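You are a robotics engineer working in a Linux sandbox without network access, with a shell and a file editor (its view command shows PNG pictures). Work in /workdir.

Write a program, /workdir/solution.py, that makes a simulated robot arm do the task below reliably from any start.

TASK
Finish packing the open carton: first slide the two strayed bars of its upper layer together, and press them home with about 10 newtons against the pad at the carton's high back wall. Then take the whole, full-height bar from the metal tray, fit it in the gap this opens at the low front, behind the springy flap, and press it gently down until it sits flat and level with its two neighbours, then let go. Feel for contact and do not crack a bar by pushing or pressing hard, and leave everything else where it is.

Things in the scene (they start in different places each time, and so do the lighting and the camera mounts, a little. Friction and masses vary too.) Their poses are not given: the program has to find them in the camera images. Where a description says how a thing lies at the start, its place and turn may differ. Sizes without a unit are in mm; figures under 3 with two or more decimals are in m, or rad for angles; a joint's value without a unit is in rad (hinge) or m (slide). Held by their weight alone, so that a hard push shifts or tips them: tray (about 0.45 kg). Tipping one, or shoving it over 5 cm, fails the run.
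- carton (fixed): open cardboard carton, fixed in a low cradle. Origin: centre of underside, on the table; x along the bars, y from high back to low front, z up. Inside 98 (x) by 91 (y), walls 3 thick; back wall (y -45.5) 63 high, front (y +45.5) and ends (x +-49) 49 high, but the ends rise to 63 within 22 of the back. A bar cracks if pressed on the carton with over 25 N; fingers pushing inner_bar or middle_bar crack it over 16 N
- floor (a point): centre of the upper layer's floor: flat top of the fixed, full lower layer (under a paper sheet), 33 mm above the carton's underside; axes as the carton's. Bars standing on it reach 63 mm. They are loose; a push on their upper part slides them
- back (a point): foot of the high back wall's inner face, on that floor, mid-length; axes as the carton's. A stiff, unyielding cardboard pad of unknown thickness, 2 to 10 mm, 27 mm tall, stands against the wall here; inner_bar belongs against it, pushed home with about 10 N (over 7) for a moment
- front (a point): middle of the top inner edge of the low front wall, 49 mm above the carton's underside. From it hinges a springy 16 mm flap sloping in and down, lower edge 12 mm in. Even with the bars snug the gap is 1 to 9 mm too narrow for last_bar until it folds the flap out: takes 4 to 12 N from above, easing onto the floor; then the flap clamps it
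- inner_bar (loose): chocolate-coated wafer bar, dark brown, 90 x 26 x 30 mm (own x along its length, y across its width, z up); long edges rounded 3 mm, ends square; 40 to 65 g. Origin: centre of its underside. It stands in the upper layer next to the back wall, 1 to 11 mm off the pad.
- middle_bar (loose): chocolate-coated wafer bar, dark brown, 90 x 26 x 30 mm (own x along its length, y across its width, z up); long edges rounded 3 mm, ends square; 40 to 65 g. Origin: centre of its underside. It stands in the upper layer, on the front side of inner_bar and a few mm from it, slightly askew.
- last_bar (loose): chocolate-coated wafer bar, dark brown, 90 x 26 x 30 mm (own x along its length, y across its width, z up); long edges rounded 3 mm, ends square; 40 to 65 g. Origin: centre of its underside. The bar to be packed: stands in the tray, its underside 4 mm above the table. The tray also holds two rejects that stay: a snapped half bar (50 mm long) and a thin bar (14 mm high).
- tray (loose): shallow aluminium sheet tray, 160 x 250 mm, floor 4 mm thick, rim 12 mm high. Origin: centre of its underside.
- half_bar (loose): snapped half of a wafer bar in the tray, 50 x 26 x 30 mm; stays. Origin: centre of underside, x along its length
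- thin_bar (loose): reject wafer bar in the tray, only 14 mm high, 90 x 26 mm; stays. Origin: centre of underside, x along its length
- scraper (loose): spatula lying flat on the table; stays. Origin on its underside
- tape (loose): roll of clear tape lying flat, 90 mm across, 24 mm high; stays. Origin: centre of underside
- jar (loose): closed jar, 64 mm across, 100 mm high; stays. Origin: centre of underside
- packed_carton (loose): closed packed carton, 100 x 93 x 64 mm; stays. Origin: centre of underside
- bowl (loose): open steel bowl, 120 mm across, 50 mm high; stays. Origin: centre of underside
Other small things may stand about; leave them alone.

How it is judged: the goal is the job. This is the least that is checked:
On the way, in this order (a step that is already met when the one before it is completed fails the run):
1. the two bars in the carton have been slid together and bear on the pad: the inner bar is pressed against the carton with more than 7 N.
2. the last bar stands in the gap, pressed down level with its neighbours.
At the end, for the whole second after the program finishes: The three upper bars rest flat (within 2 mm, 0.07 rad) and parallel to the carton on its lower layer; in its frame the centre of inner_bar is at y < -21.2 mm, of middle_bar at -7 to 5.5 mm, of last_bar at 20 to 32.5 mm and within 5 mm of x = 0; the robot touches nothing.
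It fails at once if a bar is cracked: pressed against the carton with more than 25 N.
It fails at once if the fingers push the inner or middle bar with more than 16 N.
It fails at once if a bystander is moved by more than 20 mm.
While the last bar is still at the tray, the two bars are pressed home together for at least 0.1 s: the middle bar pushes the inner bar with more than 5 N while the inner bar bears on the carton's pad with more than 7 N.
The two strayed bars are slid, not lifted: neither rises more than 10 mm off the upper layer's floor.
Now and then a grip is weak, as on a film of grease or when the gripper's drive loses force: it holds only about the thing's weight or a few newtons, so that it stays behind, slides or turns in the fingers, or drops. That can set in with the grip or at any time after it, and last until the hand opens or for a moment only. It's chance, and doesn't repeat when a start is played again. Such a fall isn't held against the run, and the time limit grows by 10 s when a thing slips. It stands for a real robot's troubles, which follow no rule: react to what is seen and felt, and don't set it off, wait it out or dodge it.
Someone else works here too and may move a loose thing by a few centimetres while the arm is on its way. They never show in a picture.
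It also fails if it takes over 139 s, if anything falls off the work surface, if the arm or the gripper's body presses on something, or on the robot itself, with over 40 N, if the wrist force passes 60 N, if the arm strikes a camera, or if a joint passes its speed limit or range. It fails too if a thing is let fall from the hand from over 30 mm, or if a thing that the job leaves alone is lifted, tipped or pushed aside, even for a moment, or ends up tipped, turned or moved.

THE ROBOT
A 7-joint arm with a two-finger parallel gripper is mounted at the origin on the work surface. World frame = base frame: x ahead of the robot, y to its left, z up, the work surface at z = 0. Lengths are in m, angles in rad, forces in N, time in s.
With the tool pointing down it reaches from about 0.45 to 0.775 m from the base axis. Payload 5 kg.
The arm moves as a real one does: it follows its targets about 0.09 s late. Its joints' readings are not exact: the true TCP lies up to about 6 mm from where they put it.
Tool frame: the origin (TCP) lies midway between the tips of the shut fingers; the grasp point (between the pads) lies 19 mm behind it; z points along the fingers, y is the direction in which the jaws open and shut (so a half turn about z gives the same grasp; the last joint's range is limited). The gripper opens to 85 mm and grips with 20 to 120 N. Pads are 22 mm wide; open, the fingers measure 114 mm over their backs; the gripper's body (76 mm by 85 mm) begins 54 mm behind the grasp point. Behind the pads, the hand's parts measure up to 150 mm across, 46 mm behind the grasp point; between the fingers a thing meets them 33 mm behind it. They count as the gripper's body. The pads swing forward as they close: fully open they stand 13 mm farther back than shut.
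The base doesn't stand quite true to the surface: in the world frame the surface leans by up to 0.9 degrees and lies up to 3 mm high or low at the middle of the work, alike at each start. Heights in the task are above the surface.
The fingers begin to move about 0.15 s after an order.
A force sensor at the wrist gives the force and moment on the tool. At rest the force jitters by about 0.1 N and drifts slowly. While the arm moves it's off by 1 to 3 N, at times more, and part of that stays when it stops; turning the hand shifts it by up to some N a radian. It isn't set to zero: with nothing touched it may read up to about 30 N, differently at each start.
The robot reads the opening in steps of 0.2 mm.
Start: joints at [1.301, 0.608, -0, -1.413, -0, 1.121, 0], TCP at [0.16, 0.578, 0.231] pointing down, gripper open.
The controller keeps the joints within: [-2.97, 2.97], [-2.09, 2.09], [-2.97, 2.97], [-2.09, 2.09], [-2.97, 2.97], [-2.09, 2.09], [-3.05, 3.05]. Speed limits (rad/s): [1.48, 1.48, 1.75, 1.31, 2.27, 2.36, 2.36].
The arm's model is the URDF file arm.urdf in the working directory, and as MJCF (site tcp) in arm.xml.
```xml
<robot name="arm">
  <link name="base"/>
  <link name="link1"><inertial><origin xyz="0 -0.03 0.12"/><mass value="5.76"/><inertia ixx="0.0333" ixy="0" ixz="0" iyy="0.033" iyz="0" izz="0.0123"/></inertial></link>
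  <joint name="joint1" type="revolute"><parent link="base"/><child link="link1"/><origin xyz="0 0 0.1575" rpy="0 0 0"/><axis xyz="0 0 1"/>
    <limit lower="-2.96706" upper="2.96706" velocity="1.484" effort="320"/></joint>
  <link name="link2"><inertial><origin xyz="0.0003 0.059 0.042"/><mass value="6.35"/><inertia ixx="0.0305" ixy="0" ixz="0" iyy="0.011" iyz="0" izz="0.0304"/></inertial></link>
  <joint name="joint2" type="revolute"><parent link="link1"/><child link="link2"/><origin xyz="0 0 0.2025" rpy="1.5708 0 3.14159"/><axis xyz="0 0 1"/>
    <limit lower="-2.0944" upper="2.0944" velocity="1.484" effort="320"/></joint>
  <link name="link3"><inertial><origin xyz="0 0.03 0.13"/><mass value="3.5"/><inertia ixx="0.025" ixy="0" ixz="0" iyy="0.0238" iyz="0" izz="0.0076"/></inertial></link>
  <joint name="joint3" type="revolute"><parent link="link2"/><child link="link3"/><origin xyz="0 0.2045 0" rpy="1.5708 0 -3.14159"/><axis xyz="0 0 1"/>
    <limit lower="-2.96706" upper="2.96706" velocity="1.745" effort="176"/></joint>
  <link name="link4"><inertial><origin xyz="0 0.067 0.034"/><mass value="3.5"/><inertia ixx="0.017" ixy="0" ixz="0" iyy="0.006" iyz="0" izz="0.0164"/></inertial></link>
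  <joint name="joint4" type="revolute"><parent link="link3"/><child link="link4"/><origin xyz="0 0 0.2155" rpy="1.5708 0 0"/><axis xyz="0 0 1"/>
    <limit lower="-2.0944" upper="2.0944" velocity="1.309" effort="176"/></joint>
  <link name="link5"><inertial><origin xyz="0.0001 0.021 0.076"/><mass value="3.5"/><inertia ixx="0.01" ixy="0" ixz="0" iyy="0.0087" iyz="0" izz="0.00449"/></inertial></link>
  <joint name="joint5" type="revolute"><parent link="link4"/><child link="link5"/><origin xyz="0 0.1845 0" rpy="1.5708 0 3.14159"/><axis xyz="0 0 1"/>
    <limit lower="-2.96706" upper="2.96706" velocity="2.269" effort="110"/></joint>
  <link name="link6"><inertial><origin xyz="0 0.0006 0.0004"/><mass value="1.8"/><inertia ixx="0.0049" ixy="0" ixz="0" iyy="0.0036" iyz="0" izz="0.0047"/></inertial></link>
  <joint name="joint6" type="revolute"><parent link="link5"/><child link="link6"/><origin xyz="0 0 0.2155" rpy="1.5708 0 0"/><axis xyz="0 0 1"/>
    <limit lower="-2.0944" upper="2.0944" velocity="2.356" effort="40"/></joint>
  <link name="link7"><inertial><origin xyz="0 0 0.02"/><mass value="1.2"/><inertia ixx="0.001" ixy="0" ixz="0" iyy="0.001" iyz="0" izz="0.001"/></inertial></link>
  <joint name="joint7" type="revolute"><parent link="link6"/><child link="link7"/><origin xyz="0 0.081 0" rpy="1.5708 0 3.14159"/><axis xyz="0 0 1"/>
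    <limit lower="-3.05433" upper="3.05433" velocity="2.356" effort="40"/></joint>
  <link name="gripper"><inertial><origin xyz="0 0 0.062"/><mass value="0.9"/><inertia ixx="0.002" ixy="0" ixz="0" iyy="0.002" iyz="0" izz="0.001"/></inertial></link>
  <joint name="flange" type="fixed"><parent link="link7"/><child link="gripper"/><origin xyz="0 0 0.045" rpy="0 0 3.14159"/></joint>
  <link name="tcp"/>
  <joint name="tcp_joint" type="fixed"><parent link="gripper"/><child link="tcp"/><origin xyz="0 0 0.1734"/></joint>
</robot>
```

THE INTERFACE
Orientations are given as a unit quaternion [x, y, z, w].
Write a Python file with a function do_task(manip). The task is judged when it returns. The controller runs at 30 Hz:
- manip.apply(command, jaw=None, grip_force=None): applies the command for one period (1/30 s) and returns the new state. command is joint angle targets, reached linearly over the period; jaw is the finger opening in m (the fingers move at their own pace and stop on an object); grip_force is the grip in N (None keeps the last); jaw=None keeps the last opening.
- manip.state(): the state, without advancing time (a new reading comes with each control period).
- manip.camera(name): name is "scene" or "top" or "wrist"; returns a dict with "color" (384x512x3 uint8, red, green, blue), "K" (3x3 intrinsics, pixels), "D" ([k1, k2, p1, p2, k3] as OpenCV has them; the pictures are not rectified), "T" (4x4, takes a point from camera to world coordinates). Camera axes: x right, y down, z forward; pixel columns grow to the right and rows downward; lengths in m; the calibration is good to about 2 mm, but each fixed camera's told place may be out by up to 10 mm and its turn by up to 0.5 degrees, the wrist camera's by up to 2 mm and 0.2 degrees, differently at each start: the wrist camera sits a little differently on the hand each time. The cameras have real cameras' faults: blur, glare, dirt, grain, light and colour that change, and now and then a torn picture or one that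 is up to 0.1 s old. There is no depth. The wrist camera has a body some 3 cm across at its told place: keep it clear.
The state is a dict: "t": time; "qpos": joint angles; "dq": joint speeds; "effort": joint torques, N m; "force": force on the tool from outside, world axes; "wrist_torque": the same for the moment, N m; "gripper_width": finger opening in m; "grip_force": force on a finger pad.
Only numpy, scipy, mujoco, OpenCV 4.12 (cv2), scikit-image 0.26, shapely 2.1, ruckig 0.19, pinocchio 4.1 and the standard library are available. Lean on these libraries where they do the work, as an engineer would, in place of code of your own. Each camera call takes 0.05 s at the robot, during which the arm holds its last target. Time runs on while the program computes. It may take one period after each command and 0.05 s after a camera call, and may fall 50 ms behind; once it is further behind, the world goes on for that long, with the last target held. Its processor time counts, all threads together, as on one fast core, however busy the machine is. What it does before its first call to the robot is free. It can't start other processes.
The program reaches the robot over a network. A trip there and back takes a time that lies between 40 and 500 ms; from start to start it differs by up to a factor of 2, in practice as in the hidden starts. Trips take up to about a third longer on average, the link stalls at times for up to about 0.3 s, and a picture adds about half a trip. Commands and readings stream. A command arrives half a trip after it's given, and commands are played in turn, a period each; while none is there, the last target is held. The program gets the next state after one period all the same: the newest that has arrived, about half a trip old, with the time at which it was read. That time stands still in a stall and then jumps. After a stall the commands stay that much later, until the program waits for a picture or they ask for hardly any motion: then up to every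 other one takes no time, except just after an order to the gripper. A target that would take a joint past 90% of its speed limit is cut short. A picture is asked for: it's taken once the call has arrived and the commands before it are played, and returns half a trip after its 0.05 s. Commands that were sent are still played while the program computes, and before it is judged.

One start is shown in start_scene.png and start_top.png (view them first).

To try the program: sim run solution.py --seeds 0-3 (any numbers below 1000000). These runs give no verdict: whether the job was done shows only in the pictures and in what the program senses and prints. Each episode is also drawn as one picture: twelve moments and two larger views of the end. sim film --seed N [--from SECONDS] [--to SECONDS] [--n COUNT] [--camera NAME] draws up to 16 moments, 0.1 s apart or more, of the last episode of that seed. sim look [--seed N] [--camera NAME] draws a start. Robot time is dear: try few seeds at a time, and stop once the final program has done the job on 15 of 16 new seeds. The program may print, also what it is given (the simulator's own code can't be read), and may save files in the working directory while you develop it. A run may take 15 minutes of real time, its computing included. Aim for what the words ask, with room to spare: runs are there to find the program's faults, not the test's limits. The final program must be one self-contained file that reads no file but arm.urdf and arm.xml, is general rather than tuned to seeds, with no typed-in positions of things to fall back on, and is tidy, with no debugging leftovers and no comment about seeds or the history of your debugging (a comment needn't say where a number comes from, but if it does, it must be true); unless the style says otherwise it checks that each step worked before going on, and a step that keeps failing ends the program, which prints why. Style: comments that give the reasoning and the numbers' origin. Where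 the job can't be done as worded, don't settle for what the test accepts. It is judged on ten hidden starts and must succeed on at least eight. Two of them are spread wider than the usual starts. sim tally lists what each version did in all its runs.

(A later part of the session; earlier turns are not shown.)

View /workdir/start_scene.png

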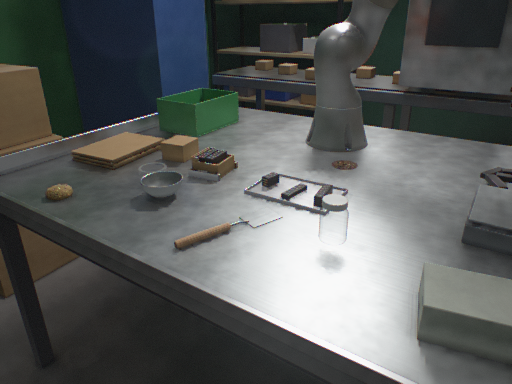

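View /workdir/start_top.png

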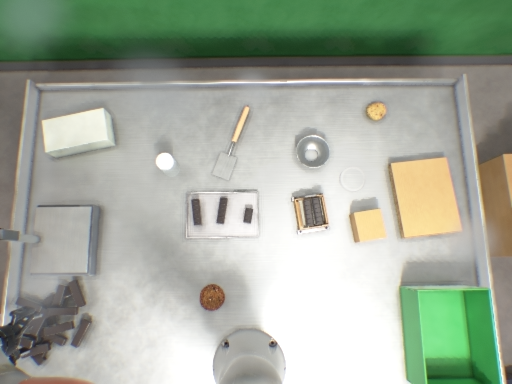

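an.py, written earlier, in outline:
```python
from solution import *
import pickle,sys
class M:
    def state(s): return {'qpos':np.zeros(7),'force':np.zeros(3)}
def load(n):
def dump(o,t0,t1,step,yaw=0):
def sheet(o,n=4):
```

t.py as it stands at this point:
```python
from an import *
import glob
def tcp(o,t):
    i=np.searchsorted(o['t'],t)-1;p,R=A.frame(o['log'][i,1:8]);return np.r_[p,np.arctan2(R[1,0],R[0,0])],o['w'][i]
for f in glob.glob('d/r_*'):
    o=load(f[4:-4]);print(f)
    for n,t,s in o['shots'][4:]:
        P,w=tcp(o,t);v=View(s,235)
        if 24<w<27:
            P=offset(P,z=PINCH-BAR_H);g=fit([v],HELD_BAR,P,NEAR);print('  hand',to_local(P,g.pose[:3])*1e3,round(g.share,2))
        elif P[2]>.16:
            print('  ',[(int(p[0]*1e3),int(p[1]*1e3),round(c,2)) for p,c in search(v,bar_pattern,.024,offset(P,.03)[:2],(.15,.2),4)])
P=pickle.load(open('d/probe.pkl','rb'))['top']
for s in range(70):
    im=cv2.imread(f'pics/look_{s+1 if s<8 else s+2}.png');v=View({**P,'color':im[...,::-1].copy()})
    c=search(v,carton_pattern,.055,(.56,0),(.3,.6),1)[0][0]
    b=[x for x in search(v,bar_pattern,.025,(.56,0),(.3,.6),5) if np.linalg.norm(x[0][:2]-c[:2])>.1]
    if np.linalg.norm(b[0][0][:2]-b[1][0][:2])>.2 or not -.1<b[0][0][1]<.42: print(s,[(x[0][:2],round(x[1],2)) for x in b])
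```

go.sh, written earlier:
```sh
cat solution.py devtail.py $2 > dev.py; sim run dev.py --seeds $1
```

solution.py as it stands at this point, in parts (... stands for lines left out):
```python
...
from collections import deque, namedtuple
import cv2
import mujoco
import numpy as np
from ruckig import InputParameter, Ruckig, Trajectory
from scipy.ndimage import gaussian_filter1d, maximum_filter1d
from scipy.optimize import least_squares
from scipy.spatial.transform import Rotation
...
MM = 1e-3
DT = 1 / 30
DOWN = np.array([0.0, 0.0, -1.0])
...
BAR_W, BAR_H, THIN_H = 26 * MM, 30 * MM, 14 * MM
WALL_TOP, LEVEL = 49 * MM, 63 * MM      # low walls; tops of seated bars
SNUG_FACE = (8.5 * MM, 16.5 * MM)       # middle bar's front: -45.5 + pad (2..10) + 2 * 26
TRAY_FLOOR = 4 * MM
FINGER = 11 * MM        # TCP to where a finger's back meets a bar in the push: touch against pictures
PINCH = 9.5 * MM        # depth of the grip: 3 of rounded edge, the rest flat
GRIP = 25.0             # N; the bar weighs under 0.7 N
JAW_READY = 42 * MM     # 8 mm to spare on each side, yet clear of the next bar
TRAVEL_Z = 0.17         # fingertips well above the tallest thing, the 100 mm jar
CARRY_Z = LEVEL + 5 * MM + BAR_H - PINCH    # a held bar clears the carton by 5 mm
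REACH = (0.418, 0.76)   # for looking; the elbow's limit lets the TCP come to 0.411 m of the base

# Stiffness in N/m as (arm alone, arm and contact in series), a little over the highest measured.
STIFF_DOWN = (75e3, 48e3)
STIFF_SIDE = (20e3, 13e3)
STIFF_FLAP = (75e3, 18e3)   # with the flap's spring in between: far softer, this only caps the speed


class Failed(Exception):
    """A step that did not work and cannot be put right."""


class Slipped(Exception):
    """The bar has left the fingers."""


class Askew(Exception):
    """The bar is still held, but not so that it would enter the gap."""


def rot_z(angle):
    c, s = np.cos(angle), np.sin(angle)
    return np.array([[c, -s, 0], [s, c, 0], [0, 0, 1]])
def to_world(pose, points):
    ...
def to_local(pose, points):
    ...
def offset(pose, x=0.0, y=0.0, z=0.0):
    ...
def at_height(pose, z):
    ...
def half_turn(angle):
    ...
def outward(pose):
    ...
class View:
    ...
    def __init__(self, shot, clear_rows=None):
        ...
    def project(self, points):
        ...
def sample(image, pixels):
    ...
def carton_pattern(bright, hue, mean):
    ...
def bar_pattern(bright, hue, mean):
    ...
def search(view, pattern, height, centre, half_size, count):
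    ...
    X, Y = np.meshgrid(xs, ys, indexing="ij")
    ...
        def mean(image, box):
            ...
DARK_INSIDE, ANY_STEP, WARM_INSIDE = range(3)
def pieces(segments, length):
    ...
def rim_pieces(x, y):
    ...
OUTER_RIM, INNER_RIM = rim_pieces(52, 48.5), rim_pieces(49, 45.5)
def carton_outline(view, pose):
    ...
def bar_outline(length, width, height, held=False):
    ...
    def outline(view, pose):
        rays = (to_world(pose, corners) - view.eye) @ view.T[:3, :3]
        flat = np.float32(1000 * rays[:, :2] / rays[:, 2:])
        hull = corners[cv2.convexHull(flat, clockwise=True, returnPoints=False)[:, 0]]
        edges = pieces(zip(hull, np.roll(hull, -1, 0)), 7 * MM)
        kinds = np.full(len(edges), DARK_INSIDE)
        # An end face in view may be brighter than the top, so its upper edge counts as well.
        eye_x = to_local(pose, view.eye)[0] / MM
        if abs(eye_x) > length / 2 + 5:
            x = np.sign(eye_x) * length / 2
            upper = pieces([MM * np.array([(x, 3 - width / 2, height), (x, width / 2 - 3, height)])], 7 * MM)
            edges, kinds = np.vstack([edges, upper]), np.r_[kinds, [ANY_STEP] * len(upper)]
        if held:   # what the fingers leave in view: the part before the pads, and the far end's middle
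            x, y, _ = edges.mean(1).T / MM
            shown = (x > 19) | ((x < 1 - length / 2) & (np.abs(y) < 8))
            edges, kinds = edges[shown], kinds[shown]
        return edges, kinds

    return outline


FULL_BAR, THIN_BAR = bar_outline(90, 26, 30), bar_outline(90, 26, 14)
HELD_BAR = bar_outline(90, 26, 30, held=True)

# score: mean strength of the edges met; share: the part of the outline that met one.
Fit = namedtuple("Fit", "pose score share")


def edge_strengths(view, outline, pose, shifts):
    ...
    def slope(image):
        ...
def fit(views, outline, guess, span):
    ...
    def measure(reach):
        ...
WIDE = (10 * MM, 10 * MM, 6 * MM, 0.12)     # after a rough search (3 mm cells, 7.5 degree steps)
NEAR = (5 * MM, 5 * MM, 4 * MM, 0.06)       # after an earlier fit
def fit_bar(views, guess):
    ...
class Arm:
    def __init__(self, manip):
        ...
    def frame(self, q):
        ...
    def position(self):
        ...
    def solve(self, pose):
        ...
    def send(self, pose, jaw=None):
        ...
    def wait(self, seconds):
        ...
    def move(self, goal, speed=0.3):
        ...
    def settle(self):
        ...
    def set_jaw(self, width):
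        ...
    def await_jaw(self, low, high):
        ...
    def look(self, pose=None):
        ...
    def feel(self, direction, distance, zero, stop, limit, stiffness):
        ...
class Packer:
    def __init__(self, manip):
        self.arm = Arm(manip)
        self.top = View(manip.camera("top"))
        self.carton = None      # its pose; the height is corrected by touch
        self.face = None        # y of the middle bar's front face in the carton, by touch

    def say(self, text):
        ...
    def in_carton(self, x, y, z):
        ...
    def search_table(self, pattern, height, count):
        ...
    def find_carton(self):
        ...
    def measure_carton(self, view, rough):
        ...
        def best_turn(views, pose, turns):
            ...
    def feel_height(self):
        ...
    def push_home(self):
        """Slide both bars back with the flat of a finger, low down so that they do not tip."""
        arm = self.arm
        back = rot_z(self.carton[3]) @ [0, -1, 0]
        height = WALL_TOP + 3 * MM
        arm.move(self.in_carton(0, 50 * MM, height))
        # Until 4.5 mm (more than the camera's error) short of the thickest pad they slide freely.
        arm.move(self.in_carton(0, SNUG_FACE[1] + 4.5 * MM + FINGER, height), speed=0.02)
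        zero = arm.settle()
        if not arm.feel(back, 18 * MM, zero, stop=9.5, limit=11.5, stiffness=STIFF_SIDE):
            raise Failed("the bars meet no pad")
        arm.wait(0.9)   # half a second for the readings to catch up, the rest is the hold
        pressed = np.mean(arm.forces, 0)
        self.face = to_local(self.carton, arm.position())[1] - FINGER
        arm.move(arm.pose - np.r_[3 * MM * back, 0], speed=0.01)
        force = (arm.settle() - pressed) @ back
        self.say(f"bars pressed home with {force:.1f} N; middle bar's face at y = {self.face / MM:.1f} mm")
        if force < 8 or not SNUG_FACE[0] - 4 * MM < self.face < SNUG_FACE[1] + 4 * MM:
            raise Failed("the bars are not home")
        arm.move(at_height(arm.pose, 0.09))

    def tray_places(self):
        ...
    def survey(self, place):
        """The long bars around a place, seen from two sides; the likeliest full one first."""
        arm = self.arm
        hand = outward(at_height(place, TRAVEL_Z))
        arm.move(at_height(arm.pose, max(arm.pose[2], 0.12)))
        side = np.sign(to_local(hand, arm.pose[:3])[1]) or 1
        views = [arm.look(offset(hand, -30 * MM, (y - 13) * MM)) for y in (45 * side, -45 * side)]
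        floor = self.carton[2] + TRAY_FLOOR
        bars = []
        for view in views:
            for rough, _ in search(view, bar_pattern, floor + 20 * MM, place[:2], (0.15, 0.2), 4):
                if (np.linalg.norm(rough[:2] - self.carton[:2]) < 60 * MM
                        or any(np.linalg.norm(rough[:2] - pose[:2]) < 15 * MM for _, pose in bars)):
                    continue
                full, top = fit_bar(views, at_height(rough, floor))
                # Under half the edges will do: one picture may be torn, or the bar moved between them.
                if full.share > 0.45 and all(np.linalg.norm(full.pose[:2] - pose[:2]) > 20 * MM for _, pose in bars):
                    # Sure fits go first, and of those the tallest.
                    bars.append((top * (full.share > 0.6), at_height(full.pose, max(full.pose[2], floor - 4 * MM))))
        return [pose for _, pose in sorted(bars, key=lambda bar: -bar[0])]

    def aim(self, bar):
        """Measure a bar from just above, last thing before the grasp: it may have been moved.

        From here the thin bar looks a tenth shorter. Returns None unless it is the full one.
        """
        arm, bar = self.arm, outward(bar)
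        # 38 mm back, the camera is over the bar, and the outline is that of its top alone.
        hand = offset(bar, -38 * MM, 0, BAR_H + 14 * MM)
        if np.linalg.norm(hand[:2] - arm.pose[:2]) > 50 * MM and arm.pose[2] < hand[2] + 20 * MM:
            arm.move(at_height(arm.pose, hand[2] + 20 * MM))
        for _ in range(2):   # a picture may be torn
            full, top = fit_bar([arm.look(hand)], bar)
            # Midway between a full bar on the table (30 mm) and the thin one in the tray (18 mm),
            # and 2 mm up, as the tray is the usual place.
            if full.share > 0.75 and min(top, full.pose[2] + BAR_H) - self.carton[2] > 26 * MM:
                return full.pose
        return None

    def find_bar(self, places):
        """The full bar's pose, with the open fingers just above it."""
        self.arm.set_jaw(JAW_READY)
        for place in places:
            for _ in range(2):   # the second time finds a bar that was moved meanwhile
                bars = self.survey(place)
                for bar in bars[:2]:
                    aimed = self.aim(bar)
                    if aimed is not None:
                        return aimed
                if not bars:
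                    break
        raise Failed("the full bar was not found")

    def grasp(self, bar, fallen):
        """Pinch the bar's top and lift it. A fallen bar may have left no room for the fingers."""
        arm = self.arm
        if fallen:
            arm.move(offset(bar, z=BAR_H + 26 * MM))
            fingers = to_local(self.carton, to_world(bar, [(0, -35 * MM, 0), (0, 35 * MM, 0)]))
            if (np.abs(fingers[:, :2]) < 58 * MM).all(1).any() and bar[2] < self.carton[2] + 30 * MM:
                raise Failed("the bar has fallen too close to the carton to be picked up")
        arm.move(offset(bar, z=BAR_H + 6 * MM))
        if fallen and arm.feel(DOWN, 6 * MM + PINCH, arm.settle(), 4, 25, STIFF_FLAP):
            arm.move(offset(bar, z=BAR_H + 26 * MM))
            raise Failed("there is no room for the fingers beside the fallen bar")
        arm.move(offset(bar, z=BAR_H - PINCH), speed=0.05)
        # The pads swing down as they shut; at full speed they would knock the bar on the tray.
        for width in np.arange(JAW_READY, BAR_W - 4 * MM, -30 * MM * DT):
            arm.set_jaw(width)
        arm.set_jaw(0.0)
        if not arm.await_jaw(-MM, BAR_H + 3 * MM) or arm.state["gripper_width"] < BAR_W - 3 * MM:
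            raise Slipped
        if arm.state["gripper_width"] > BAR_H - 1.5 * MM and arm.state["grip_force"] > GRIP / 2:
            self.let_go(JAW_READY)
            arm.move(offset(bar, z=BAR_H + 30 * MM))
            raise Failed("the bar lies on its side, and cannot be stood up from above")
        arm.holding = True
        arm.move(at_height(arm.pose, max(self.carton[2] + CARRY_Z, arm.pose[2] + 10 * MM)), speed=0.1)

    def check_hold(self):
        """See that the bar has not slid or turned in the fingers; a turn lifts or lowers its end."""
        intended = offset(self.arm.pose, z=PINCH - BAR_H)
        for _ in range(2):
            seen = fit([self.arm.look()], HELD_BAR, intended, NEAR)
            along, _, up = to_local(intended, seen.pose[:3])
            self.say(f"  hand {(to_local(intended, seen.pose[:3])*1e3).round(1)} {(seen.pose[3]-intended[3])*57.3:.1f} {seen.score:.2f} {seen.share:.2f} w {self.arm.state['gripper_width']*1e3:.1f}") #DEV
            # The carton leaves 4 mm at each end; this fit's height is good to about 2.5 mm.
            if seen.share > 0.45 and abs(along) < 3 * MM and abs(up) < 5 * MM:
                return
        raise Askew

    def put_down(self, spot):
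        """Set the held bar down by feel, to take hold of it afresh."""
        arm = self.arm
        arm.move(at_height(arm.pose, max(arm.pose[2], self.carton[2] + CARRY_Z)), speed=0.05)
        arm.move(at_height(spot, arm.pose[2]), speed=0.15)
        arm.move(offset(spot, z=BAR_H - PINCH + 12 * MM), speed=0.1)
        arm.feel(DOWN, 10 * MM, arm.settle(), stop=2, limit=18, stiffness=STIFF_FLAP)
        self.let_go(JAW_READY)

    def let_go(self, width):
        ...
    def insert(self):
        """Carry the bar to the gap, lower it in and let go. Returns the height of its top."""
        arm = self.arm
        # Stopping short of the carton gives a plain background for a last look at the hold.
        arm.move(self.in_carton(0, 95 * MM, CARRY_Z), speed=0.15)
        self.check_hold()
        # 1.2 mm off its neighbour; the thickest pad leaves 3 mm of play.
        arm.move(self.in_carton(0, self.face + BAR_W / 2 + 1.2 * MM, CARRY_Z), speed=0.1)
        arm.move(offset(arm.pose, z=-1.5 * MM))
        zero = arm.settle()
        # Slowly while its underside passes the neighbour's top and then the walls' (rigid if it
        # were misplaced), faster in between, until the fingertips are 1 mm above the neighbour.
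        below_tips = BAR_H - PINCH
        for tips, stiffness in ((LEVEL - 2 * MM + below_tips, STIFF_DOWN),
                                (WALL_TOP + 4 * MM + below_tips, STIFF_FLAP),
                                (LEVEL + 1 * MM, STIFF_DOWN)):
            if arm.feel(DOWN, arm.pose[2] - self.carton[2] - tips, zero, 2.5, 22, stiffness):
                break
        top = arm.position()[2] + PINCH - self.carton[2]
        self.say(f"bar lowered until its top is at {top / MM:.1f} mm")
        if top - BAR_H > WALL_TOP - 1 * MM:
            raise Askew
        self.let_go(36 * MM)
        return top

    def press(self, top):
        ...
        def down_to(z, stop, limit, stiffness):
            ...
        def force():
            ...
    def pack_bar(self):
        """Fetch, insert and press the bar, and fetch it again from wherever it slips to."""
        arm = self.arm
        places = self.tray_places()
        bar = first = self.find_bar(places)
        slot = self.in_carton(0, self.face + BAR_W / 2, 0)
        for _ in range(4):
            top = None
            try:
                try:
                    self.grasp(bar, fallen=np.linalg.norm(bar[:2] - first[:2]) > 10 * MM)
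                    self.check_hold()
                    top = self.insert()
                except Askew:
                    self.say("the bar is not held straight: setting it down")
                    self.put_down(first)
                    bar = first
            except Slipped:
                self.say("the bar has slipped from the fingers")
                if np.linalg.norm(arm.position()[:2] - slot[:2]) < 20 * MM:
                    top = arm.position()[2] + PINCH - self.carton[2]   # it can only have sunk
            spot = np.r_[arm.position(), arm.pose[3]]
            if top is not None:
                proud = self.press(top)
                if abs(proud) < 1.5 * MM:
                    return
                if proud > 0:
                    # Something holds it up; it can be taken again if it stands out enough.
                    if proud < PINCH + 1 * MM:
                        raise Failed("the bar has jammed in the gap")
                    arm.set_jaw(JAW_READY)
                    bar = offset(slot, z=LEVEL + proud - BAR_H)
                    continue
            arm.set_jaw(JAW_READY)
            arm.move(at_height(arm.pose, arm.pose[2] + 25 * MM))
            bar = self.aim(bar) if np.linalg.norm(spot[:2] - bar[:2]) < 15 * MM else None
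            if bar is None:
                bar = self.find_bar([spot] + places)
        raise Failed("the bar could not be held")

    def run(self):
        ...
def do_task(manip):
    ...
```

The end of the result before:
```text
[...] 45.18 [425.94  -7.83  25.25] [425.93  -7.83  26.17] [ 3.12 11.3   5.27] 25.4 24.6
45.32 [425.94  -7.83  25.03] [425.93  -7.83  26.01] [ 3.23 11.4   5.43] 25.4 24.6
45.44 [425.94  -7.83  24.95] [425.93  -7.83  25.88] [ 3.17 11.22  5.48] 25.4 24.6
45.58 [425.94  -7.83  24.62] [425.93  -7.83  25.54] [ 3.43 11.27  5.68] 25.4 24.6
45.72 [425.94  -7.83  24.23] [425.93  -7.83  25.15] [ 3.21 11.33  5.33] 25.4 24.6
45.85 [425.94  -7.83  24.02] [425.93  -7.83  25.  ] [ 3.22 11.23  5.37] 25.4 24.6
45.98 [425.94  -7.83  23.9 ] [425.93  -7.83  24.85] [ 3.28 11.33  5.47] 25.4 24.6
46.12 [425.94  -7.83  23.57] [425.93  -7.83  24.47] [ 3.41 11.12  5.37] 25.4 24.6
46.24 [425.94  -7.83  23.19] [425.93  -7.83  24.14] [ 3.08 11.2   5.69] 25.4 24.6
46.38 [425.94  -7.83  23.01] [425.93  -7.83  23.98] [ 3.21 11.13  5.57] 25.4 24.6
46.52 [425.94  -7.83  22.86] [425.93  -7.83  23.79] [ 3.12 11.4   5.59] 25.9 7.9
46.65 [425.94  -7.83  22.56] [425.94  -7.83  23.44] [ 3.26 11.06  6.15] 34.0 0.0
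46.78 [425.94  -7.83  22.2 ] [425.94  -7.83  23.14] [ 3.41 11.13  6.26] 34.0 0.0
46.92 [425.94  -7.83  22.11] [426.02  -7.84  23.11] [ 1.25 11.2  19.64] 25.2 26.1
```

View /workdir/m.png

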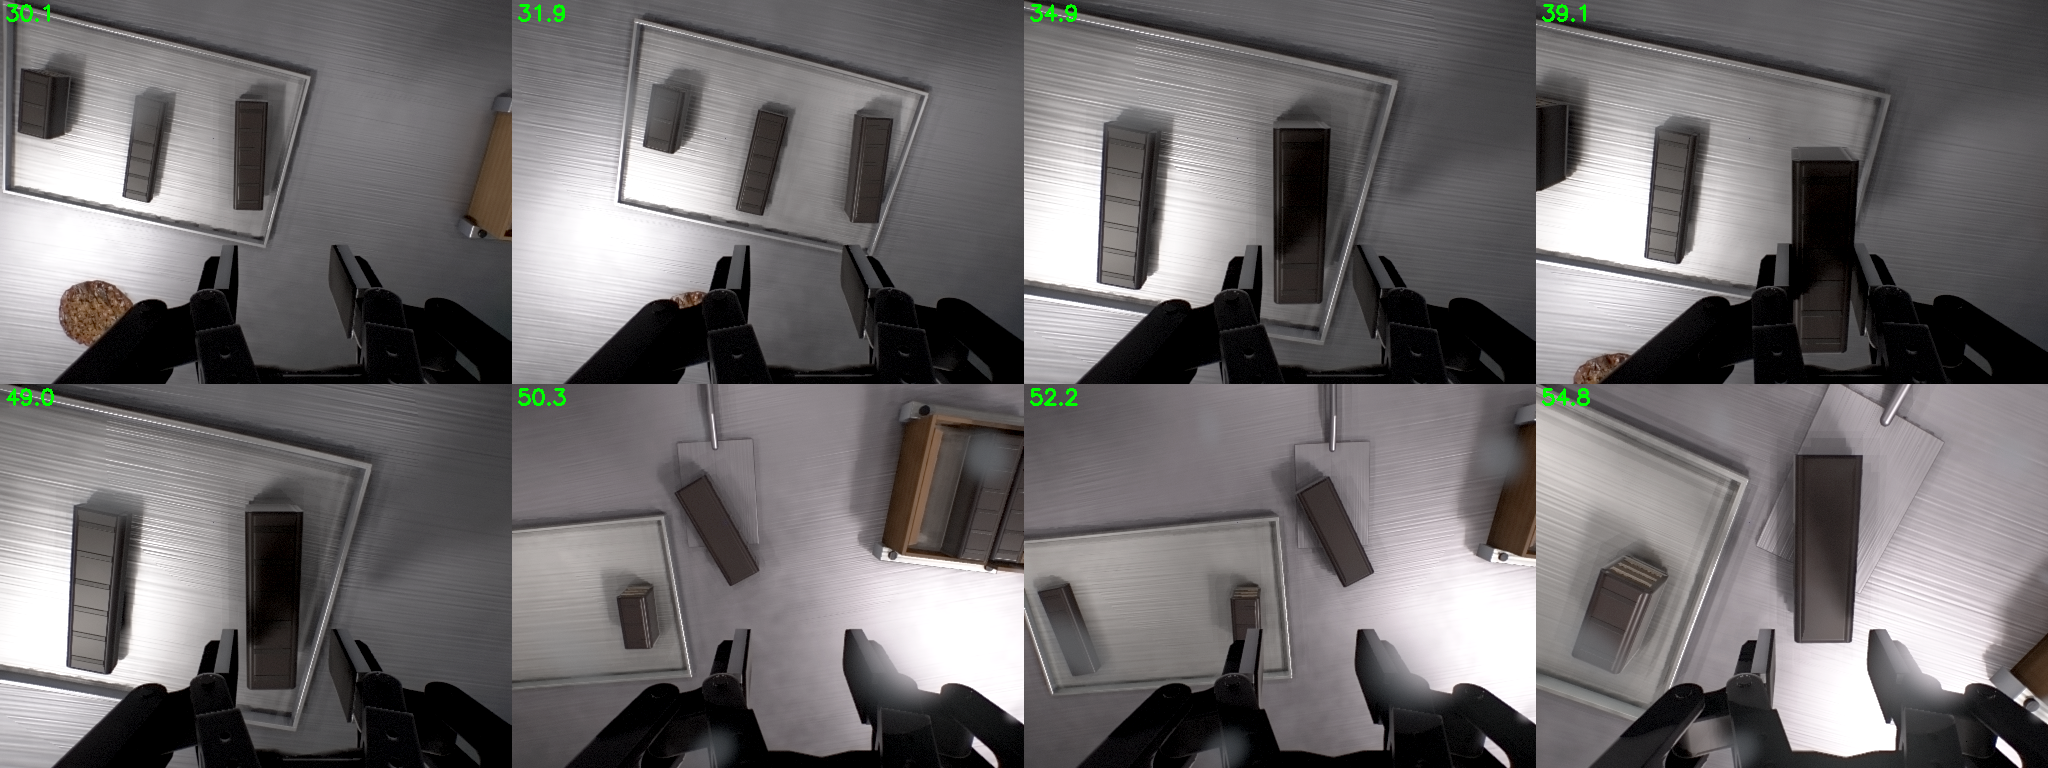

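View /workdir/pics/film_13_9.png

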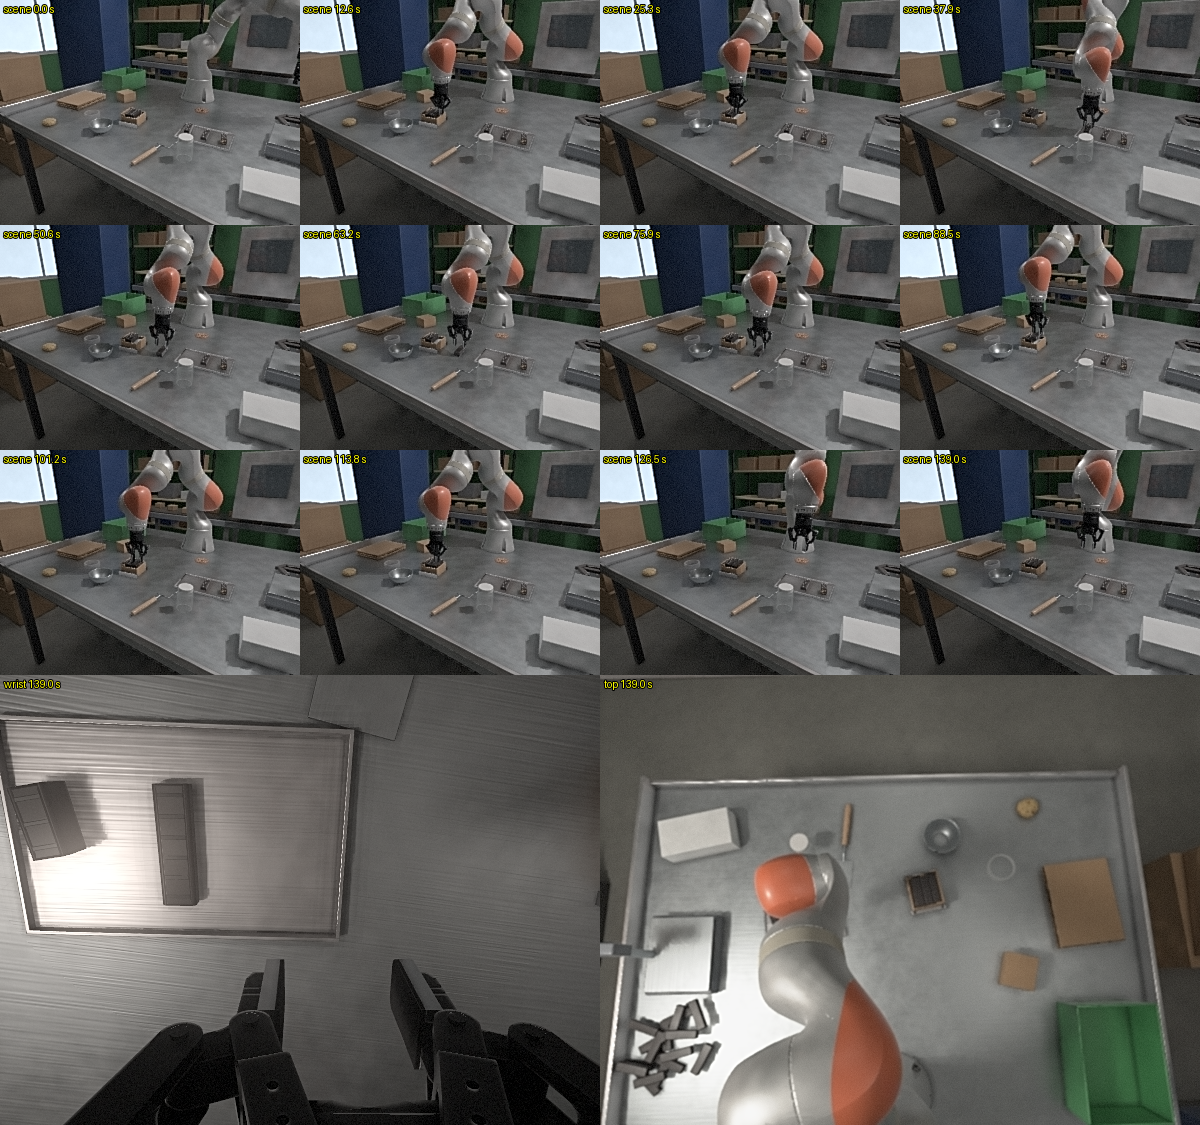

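```bash
cd /workdir; python - <<'E'
s=open('solution.py').read()
def R(a,b):
    global s
    assert s.count(a)==1,(a,s.count(a)); s=s.replace(a,b)
a=s.index("        # An end face in view");b=s.index("        if held:")
s=s[:a]+'''        # An end face in view is mostly brighter than the top, and its foot is lost in shadow:
        # its upper edge is the surer one, so that counts twice.
        eye_x = to_local(pose, view.eye)[0] / MM
        if abs(eye_x) > length / 2 + 5:
            x, y = np.sign(eye_x) * np.array([length / 2, width / 2 - 3])
            upper = pieces([MM * np.array([(x, -y, height), (x, y, height)])], 7 * MM)
            edges = np.vstack([edges, upper, upper])
            kinds = np.r_[kinds, np.repeat([DARK_INSIDE, ANY_STEP], len(upper))]
'''+s[b:]
R("HELD_BAR = bar_outline","TOPPLED_BAR = bar_outline(90, 30, 26)\nHELD_BAR = bar_outline")
R('''            full, top = fit_bar([arm.look(hand)], bar)
''','''            view = arm.look(hand)
            full, top = fit_bar([view], bar)
            if self.dropped:
                toppled = fit([view], TOPPLED_BAR, full.pose, WIDE)
                print('toppled', toppled) #DEV
                if toppled.share > 0.85 and toppled.score > full.score and toppled.pose[2] > self.carton[2] - 4 * MM:
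                    arm.move(at_height(arm.pose, 0.12))
                    raise Failed("the bar has fallen on its side, and cannot be stood up from above")
''')
R('''in the carton, by touch
''','''in the carton, by touch
        self.dropped = False    # whether the last bar has slipped at some time
''')
R('''                self.say("the bar has slipped from the fingers")
''','''                self.say("the bar has slipped from the fingers")
                self.dropped = True
''')
a=s.index('        if arm.state["gripper_width"] > BAR_H - 1.5');b=s.index("    def check_hold")
s=s[:a]+'''        if arm.state["gripper_width"] > BAR_W + 1.5 * MM and arm.state["grip_force"] > GRIP / 2:
            self.let_go(JAW_READY)
            arm.move(offset(bar, z=BAR_H + 30 * MM))
            raise Failed("the bar is too wide in the fingers: it is not upright")
        arm.holding = True
        # 8 mm over the other bars and no higher: the lower a slipping bar falls, the less it tumbles.
        arm.move(at_height(arm.pose, max(arm.pose[2] + 15 * MM, self.tray_z + 2 * BAR_H - PINCH + 8 * MM)), speed=0.1)

'''+s[b:]
R('''        self.dropped = False ''','''        self.tray_z = None      # height of the tray's floor, as seen under the bar
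        self.dropped = False ''')
R('''        slot = self.in_carton(0, self.face + BAR_W / 2, 0)
''','''        self.tray_z = first[2]
        slot = self.in_carton(0, self.face + BAR_W / 2, 0)
''')
R('''        arm.move(self.in_carton(0, 95 * MM, CARRY_Z), speed=0.15)
''','''        before = self.in_carton(0, 95 * MM, CARRY_Z)
        if to_local(self.carton, arm.pose[:3])[1] < 95 * MM:   # the way may lead over the carton
            arm.move(at_height(arm.pose, max(arm.pose[2], before[2])), speed=0.1)
        arm.move(at_height(before, arm.pose[2]), speed=0.1)
        arm.move(before, speed=0.1)
''')
R('''        arm.move(at_height(arm.pose, max(arm.pose[2], self.carton[2] + CARRY_Z)), speed=0.05)
        arm.move(at_height(spot, arm.pose[2]), speed=0.15)
        arm.move(offset(spot, z=BAR_H - PINCH + 12 * MM), speed=0.1)
        arm.feel(DOWN, 10 * MM, arm.settle(), stop=2, limit=18, stiffness=STIFF_FLAP)
''','''        if np.linalg.norm(arm.pose[:2] - spot[:2]) > 10 * MM:
            arm.move(at_height(arm.pose, max(arm.pose[2], self.carton[2] + CARRY_Z)), speed=0.05)
            arm.move(at_height(spot, arm.pose[2]), speed=0.1)
        # It can have slid down by less than the pinch's depth; the last 3 mm it may fall.
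        arm.move(offset(spot, z=BAR_H), speed=0.05)
        arm.feel(DOWN, PINCH - 3 * MM, arm.settle(), stop=2, limit=25, stiffness=STIFF_DOWN)
''')
R("arm.settle(), 4, 25, STIFF_FLAP)","arm.settle(), 4, 35, STIFF_DOWN)")
R('''                bars = self.survey(place)
''','''                if self.arm.state["t"] > LAST_START:
                    raise Failed("there is no time left to fetch the bar")
                bars = self.survey(place)
''')
R('''
# Stiffness in''','''LAST_START = 110.0      # s; fetching and packing a bar takes over 40 of the 139 (149 after a slip)

# Stiffness in''')
open('solution.py','w').write(s)
E
cat > t.py <<'E'
from an import *
def tcp(o,t):
    i=np.searchsorted(o['t'],t)-1;p,R=A.frame(o['log'][i,1:8]);return np.r_[p,np.arctan2(R[1,0],R[0,0])],o['w'][i]
o=load('c08a9575')
for i in (6,9): fit_bar([View(o['shots'][i][2])],np.array([.429,-.006,.001,.14]))
v=View(load('c96a1ffe')['shots'][-1][2]);f,_=fit_bar([v],np.array([.665,.048,-.001,.31]));print(fit([v],TOPPLED_BAR,f.pose,WIDE))
v=View(load('c96a1ffe')['shots'][6][2]);f,_=fit_bar([v],np.array([.599,.229,.004,.645]));print(fit([v],TOPPLED_BAR,f.pose,WIDE))
import glob
for f in glob.glob('d/r_*'):
    o=load(f[4:-4])
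    for n,t,s in o['shots'][4:]:
        P,w=tcp(o,t);v=View(s,235)
        if 24<w<27:
            P=offset(P,z=PINCH-BAR_H);g=fit([v],HELD_BAR,P,NEAR);print('  hand',to_local(P,g.pose[:3])*1e3,round(g.share,2))
E
python t.py
```

```text
  bar [430.  -7.   4.   8.] 0.54 0.84 thin 0.9 0.45 0.73
  bar [430.  -7.   4.   8.] 0.54 0.84 thin 4.9 0.47 0.85
  bar [665.  42.  -1.  18.] 0.56 0.98 thin -4.7 0.28 0.42
Fit(pose=array([0.66, 0.04, 0.  , 0.31]), score=0.6229444146156311, share=0.9772727272727273)
  bar [601. 226.   6.  37.] 0.68 1.00 thin 4.0 0.47 0.97
Fit(pose=array([0.6 , 0.22, 0.01, 0.64]), score=0.44982069730758667, share=0.7045454545454546)
  hand [1.12 0.25 0.87] 0.76
  hand [ 0.89 -0.04  0.11] 0.76
  hand [ 3.76 -0.39  4.55] 0.92
  hand [ 3.76 -0.38  4.54] 0.92
  hand [-0.25 -0.4  -0.74] 0.92
  hand [-0.19 -0.36 -0.74] 0.95
  hand [-2.12 -1.14 -3.04] 0.83
  hand [ 0.44 -0.65 -0.17] 0.74
  hand [ 0.4  -1.44  3.16] 0.71
  hand [ 0.57 -1.37  3.67] 0.74
  hand [ 0.14 -2.18  0.6 ] 0.94
  hand [0.35 0.56 0.95] 0.84
  hand [ 1.17 -1.6   1.74] 0.91
  hand [ 1.29 -1.58  1.99] 0.74
  hand [ 0.4  -2.05 -0.4 ] 0.71
  hand [ 0.42 -2.04 -0.35] 0.66
  hand [ 1.07 -1.82  0.58] 0.74
  hand [ 1.05 -1.8   0.58] 0.71
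  hand [-0.34 -0.72 -0.43] 1.0
  hand [ 0.44 -1.41  0.23] 0.77
  hand [ 0.64 -1.36  0.6 ] 0.74
```

```bash
cd /workdir; sed -i 's/abs(up) < 5 \* MM/abs(up) < 6 * MM/; s/height is good to about 2.5 mm/height is good to about 4 mm/' solution.py
(cat inj.py; echo "WHEN=lambda c:80") > i1.py; (cat inj.py; echo "WHEN=lambda c:260") > i2.py
sh go.sh 9 i1.py;sh go.sh 11 i1.py; sh go.sh 12 i2.py
```

```text
seed 9: ran (105.61 s, 3.4 s of it while the program computed)
  peaks (forces smoothed over 0.04 s; joint_speed as a share of its limit): {'wrist_N': 10.56, 'joint_speed': 0.41}
  printed:
       8.7 s  carton at x 0.605, y -0.119, turned 11.0 degrees; 82% of its rim seen
    -0.0006828111439421787 0.3335520923137665 0.22766275703907013 0.26477503776550293 0.8350515463917526
      15.9 s  front wall felt +0.1 mm from where it was seen
      26.7 s  bars pressed home with 10.4 N; middle bar's face at y = 11.9 mm
      bar [536. 264.   7.   8.] 0.32 0.68 thin 7.8 0.39 0.84
      bar [538. 184.   5.  12.] 0.39 0.82 thin 8.1 0.33 0.75
      bar [555. 366.   8.  21.] 0.29 0.61 thin 23.1 0.23 0.47
      bar [551. 360.   2.  17.] 0.31 0.64 thin 8.3 0.25 0.55
      bar [551. 360.   2.  17.] 0.31 0.64 thin 8.4 0.26 0.57
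      bar [539. 183.   7.  12.] 0.54 1.00 thin 5.5 0.44 0.97
      42.1 s    hand [-0.1 -2.5 -0.8] 0.3 0.44 0.89 w 25.2
    injected drop 44.3667
      44.9 s  the bar has slipped from the fingers
      bar [582.  33.   1.  11.] 0.41 0.86 thin 16.6 0.47 1.00
      bar [578. 133. -16.   6.] 0.20 0.45 thin -0.1 0.22 0.40
      bar [581.  32.   1.  11.] 0.50 1.00 thin -0.3 0.36 0.92
    toppled Fit(pose=array([0.58129626, 0.02983236, 0.00488719, 0.19523   ]), score=0.37050554156303406, share=0.7272727272727273)
      65.7 s    hand [-0.2 -2.6 -0.9] 0.4 0.44 0.91 w 25.2
      68.0 s    hand [-0.2 -2.5 -0.8] 0.4 0.43 0.91 w 25.2
      87.8 s  bar lowered until its top is at 73.6 mm
     101.3 s  pressed with 8.7 N, -0.5 mm from level
     102.6 s  the carton is packed
    d/r_6f6bdfae.pkl
seed 9 drawn, picture: /workdir/pics/film_15_9.png
1 run
seed 11: stopped at 38.34 s: the force at the wrist passed 60 N (38.34 s, 2.89 s of it while the program computed)
  peaks (forces smoothed over 0.04 s; joint_speed as a share of its limit): {'wrist_N': 71.86, 'joint_speed': 0.36}
  printed:
       9.4 s  carton at x 0.511, y -0.298, turned 13.8 degrees; 94% of its rim seen
    -0.0025237882978305214 0.43720269203186035 0.2341587096452713 0.27727657556533813 0.8969072164948454
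      16.0 s  front wall felt +1.0 mm from where it was seen
      22.6 s  bars pressed home with 10.7 N; middle bar's face at y = 19.5 mm
      bar [489. 194. -13. -16.] 0.33 0.72 thin 4.9 0.44 0.85
      bar [446.  45.   1. -19.] 0.53 0.91 thin -0.2 0.24 0.55
      bar [447.  44.   5. -19.] 0.65 1.00 thin 5.8 0.48 1.00
      35.0 s  the bar has slipped from the fingers
      bar [446.  41.  -0. -19.] 0.56 0.86 thin 18.2 0.56 0.85
    toppled Fit(pose=array([ 0.44577133,  0.03917495, -0.00661013, -0.34018364]), score=0.41648662090301514, share=0.7045454545454546)
    injected drop 37.5667
seed 11 drawn, picture: /workdir/pics/film_16_11.png
1 run
seed 12: ran (103.88 s, 2.91 s of it while the program computed)
  peaks (forces smoothed over 0.04 s; joint_speed as a share of its limit): {'wrist_N': 10.85, 'joint_speed': 0.38}
  printed:
       9.0 s  carton at x 0.495, y -0.052, turned -12.9 degrees; 68% of its rim seen
    0.0011303162356131042 0.32827332615852356 0.22457116842269897 0.29226434230804443 0.8969072164948454
      18.6 s  front wall felt -0.4 mm from where it was seen
      30.8 s  bars pressed home with 11.0 N; middle bar's face at y = 11.4 mm
      bar [484. 331.  -6.   7.] 0.51 0.99 thin 9.9 0.48 0.87
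      bar [494. 244.   7.  -8.] 0.52 0.93 thin 10.1 0.37 0.81
      bar [483. 143.  -2.  26.] 0.14 0.40 thin 17.1 0.23 0.43
      bar [538. 378.  15.  -1.] 0.25 0.47 thin 14.7 0.27 0.52
      bar [494. 243.   8.  -8.] 0.65 1.00 thin 8.5 0.43 0.85
      43.5 s    hand [ 0.5 -1.4  0.3] 0.5 0.44 0.74 w 25.2
      47.5 s    hand [ 0.6 -1.7  0.6] 0.4 0.35 0.63 w 25.2
    injected drop 52.75
      53.5 s  the bar has slipped from the fingers
      99.2 s  pressed with 10.4 N, -0.4 mm from level
     100.7 s  the carton is packed
    d/r_4198ab9b.pkl
seed 12 drawn, picture: /workdir/pics/film_17_12.png
1 run
```

```bash
cd /workdir; python - <<'E'
s=open('solution.py').read()
def R(a,b):
    global s
    assert s.count(a)==1,(a,s.count(a)); s=s.replace(a,b)
R("""# Until 4.5 mm (more than the camera's error) short of the thickest pad they slide freely.""","""# They slide freely until 6 mm (twice the camera's error) short of the thickest pad.""")
R("SNUG_FACE[1] + 4.5 * MM + FINGER","SNUG_FACE[1] + 6 * MM + FINGER")
R("arm.feel(back, 18 * MM","arm.feel(back, 20 * MM")
R("SNUG_FACE[0] - 4 * MM < self.face < SNUG_FACE[1] + 4 * MM","SNUG_FACE[0] - 5 * MM < self.face < SNUG_FACE[1] + 5 * MM")
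R("""                    # Sure fits go first, and of those the tallest.
                    bars.append((top * (full.share > 0.6), at_height(full.pose, max(full.pose[2], floor - 4 * MM))))""","""                    # The thin bar loses 16 mm of rank by its height, the half bar about 10 by its outline.
                    rank = top + 30 * MM * full.share
                    bars.append((rank, at_height(full.pose, max(full.pose[2], floor - 4 * MM))))""")
R("FULL_BAR, THIN_BAR = bar_outline(90, 26, 30), bar_outline(90, 26, 14)","FULL_BAR, THIN_BAR, HALF_BAR = bar_outline(90, 26, 30), bar_outline(90, 26, 14), bar_outline(50, 26, 30)")
R("""            # Midway between""","""            half = max(fit([view], HALF_BAR, offset(full.pose, x * MM), WIDE).score for x in (-20, 20))
            print('   half',round(half,2)) #DEV
            if half > 1.2 * full.score:
                continue
            # Midway between""")
a=s.index("    def grasp");b=s.index("        # The pads swing down")
s=s[:a]+'''    def grasp(self, bar):
        """Pinch the bar's top and lift it."""
        arm = self.arm
        # With the jaws ready, the fingers' backs are 35 mm to either side.
        fingers = to_local(self.carton, to_world(bar, [(0, -35 * MM, 0), (0, 35 * MM, 0)]))
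        if (np.abs(fingers[:, :2]) < 55 * MM).all(1).any() and bar[2] < self.carton[2] + BAR_H:
            raise Failed("the bar has fallen too close to the carton to be picked up")
        arm.move(offset(bar, z=BAR_H + 8 * MM))
        arm.move(offset(bar, z=BAR_H + 1 * MM), speed=0.05)
        # Feel past its top (the open tips are about 3 mm behind the TCP), in case it has been moved.
        if arm.feel(DOWN, 7 * MM, arm.settle(), stop=4, limit=36, stiffness=STIFF_DOWN):
            raise Blocked
        arm.move(offset(bar, z=BAR_H - PINCH), speed=0.05)
'''+s[b:]
R("self.grasp(bar, fallen=np.linalg.norm(bar[:2] - first[:2]) > 10 * MM)","self.grasp(bar)")
R('''class Askew(''','''class Blocked(Exception):
    """The fingers met something on their way down to the bar."""


class Askew(''')
R('''            except Slipped:
''','''            except Blocked:
                self.say("something is in the fingers' way: looking again")
            except Slipped:
''')
R('''        self.arm.set_jaw(JAW_READY)
        for place in places:''','''        self.arm.set_jaw(JAW_READY)
        for place in places:''')
open('solution.py','w').write(s)
E
sh go.sh 11; sh go.sh 18-19; sh go.sh 22-23
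```

```text
seed 11: ran (84.43 s, 2.7 s of it while the program computed)
  peaks (forces smoothed over 0.04 s; joint_speed as a share of its limit): {'wrist_N': 11.33, 'joint_speed': 0.36}
  printed:
       9.5 s  carton at x 0.511, y -0.298, turned 13.8 degrees; 93% of its rim seen
    -0.0024753750313499944 0.4334702491760254 0.23093044757843018 0.27666255831718445 0.9072164948453608
      16.1 s  front wall felt +1.0 mm from where it was seen
      23.4 s  bars pressed home with 10.7 N; middle bar's face at y = 19.5 mm
      bar [489. 194. -13. -16.] 0.34 0.73 thin 4.8 0.44 0.85
      bar [446.  45.   1. -19.] 0.54 0.92 thin 0.0 0.24 0.53
      bar [447.  44.   5. -19.] 0.66 1.00 thin 5.9 0.49 1.00
       half 0.49
      41.2 s    hand [ 0.5 -1.7  0.3] 0.2 0.36 0.69 w 25.2
      45.7 s    hand [ 0.6 -1.7  0.3] 0.2 0.41 0.77 w 25.2
      63.6 s  bar lowered until its top is at 76.2 mm
      80.1 s  pressed with 10.3 N, -0.4 mm from level
      81.4 s  the carton is packed
    d/r_c034b849.pkl
seed 11 drawn, picture: /workdir/pics/film_18_11.png
1 run
seed 18: stopped at 38.36 s: the force at the wrist passed 60 N (38.36 s, 2.86 s of it while the program computed)
  peaks (forces smoothed over 0.04 s; joint_speed as a share of its limit): {'wrist_N': 71.68, 'joint_speed': 0.43}
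  printed:
       9.1 s  carton at x 0.426, y -0.111, turned -11.3 degrees; 74% of its rim seen
    0.001711331153999443 0.30691102147102356 0.2323373556137085 0.15467093884944916 0.9381443298969072
      18.3 s  front wall felt -1.0 mm from where it was seen
      29.5 s  bars pressed home with 11.0 N; middle bar's face at y = 11.3 mm
      bar [400. 282.  -7.  -7.] 0.40 0.80 thin 9.3 0.34 0.69
      bar [419. 369.  12. -16.] 0.33 0.67 thin 7.6 0.27 0.59
      bar [425. 197.   4.  -3.] 0.24 0.59 thin 13.2 0.16 0.35
      bar [355. 520.  19.  -2.] 0.11 0.47 thin -0.4 0.11 0.33
seed 19: ran (89.1 s, 2.88 s of it while the program computed)
  peaks (forces smoothed over 0.04 s; joint_speed as a share of its limit): {'wrist_N': 10.6, 'joint_speed': 0.35}
  printed:
       9.4 s  carton at x 0.482, y -0.267, turned -13.5 degrees; 78% of its rim seen
    -0.0013247794945869143 0.3953225910663605 0.25841468572616577 0.24741129577159882 0.9587628865979382
      16.8 s  front wall felt +0.1 mm from where it was seen
      26.9 s  bars pressed home with 10.3 N; middle bar's face at y = 13.8 mm
      bar [445.  87. -13.   6.] 0.43 0.85 thin 3.0 0.42 0.79
      bar [448. 174.   7.  -3.] 0.43 0.81 thin 9.5 0.33 0.75
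      bar [446. 173.   6.  -2.] 0.65 1.00 thin 6.8 0.53 1.00
       half 0.53
      44.5 s    hand [ 0.2 -0.6 -0.2] 0.5 0.48 0.92 w 25.2
      50.0 s    hand [ 0.3 -0.2 -0.1] -0.1 0.39 0.86 w 25.2
      70.5 s  bar lowered until its top is at 73.6 mm
      84.8 s  pressed with 9.6 N, -0.4 mm from level
      86.1 s  the carton is packed
    d/r_83ac8e62.pkl
seed 18 drawn, picture: /workdir/pics/film_20_18.png
seed 19 drawn, picture: /workdir/pics/film_20_19.png
2 run
seed 22: ran (111.99 s, 4.85 s of it while the program computed)
  peaks (forces smoothed over 0.04 s; joint_speed as a share of its limit): {'wrist_N': 10.73, 'joint_speed': 0.9}
  printed:
       9.8 s  carton at x 0.467, y -0.291, turned 0.8 degrees; 89% of its rim seen
    -0.002218900039518716 0.3756904602050781 0.2322589010000229 0.3070698082447052 0.9381443298969072
      16.6 s  front wall felt +1.0 mm from where it was seen
      27.7 s  bars pressed home with 10.7 N; middle bar's face at y = 12.5 mm
      bar [853.  22.  -6. -22.] 0.19 0.49 thin 0.4 0.23 0.60
      bar [819.  36.  -4. -24.] 0.18 0.49 thin 14.8 0.16 0.53
      bar [ 797. -191.    3.   -3.] 0.08 0.45 thin -0.4 0.09 0.50
      bar [837.  30.   6. -23.] 0.22 0.73 thin -21.5 0.31 0.84
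       half 0.17
      bar [835.  31.   6. -23.] 0.22 0.75 thin -21.6 0.30 0.80
       half 0.17
      bar [844.  24.  12. -23.] 0.22 0.65 thin -9.2 0.31 0.83
       half 0.12
      bar [837.  27.  12. -23.] 0.21 0.61 thin -9.8 0.26 0.68
       half 0.2
      bar [853.  22.  14. -23.] 0.20 0.61 thin -0.6 0.22 0.58
      bar [829.  32.  -6. -23.] 0.18 0.48 thin -2.7 0.19 0.54
      bar [837.  29.  -8. -23.] 0.18 0.48 thin -2.9 0.18 0.51
      bar [858.  18.  14. -22.] 0.22 0.73 thin 14.3 0.16 0.40
       half 0.16
      bar [837.  27.  13. -23.] 0.22 0.71 thin -10.0 0.25 0.68
       half 0.21
      bar [837.  29.   7. -23.] 0.19 0.59 thin -18.9 0.29 0.79
       half 0.15
      bar [836.  30.   8. -23.] 0.21 0.64 thin -19.3 0.30 0.81
       half 0.18
      bar [431.  39.  -8.   3.] 0.28 0.60 thin 1.0 0.41 0.77
      bar [453. 122.   4.   2.] 0.35 0.61 thin 20.2 0.52 0.88
      bar [396.  26. -15.  30.] 0.09 0.41 thin -15.0 0.08 0.29
      bar [453. 120.   5.   2.] 0.60 1.00 thin 18.7 0.55 1.00
       half 0.49
      67.9 s    hand [ 0.2 -1.9 -0.3] 0.7 0.43 0.80 w 25.2
      72.9 s    hand [ 0.3 -1.7  0.2] 0.4 0.43 0.77 w 25.2
      94.0 s  bar lowered until its top is at 73.6 mm
     107.6 s  pressed with 10.0 N, -0.4 mm from level
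     109.0 s  the carton is packed
    d/r_004bd916.pkl
seed 23: ran (80.23 s, 2.96 s of it while the program computed)
  peaks (forces smoothed over 0.04 s; joint_speed as a share of its limit): {'wrist_N': 10.24, 'joint_speed': 0.45}
  printed:
       8.9 s  carton at x 0.612, y -0.236, turned -15.6 degrees; 80% of its rim seen
    -0.0010232251182900683 0.3530227541923523 0.22528189420700073 0.3561793267726898 0.9175257731958762
      16.3 s  front wall felt -0.9 mm from where it was seen
      24.9 s  bars pressed home with 10.2 N; middle bar's face at y = 16.6 mm
      bar [568.  98.   4.   3.] 0.49 0.86 thin 3.9 0.25 0.46
      bar [547.  13. -13.  -8.] 0.50 0.89 thin 4.0 0.42 0.74
      bar [567.  96.   6.   3.] 0.61 1.00 thin 13.2 0.30 0.57
       half 0.5
      40.8 s    hand [ 0.4 -1.8  0.1] 0.7 0.40 0.74 w 25.2
      45.1 s    hand [-2.4 -2.2 -3.1] 0.4 0.43 0.80 w 25.2
      60.6 s  bar lowered until its top is at 75.6 mm
      76.1 s  pressed with 8.5 N, -0.4 mm from level
      77.4 s  the carton is packed
    d/r_a852f8cd.pkl
seed 22 drawn, picture: /workdir/pics/film_22_22.png
seed 23 drawn, picture: /workdir/pics/film_22_23.png
2 run
```

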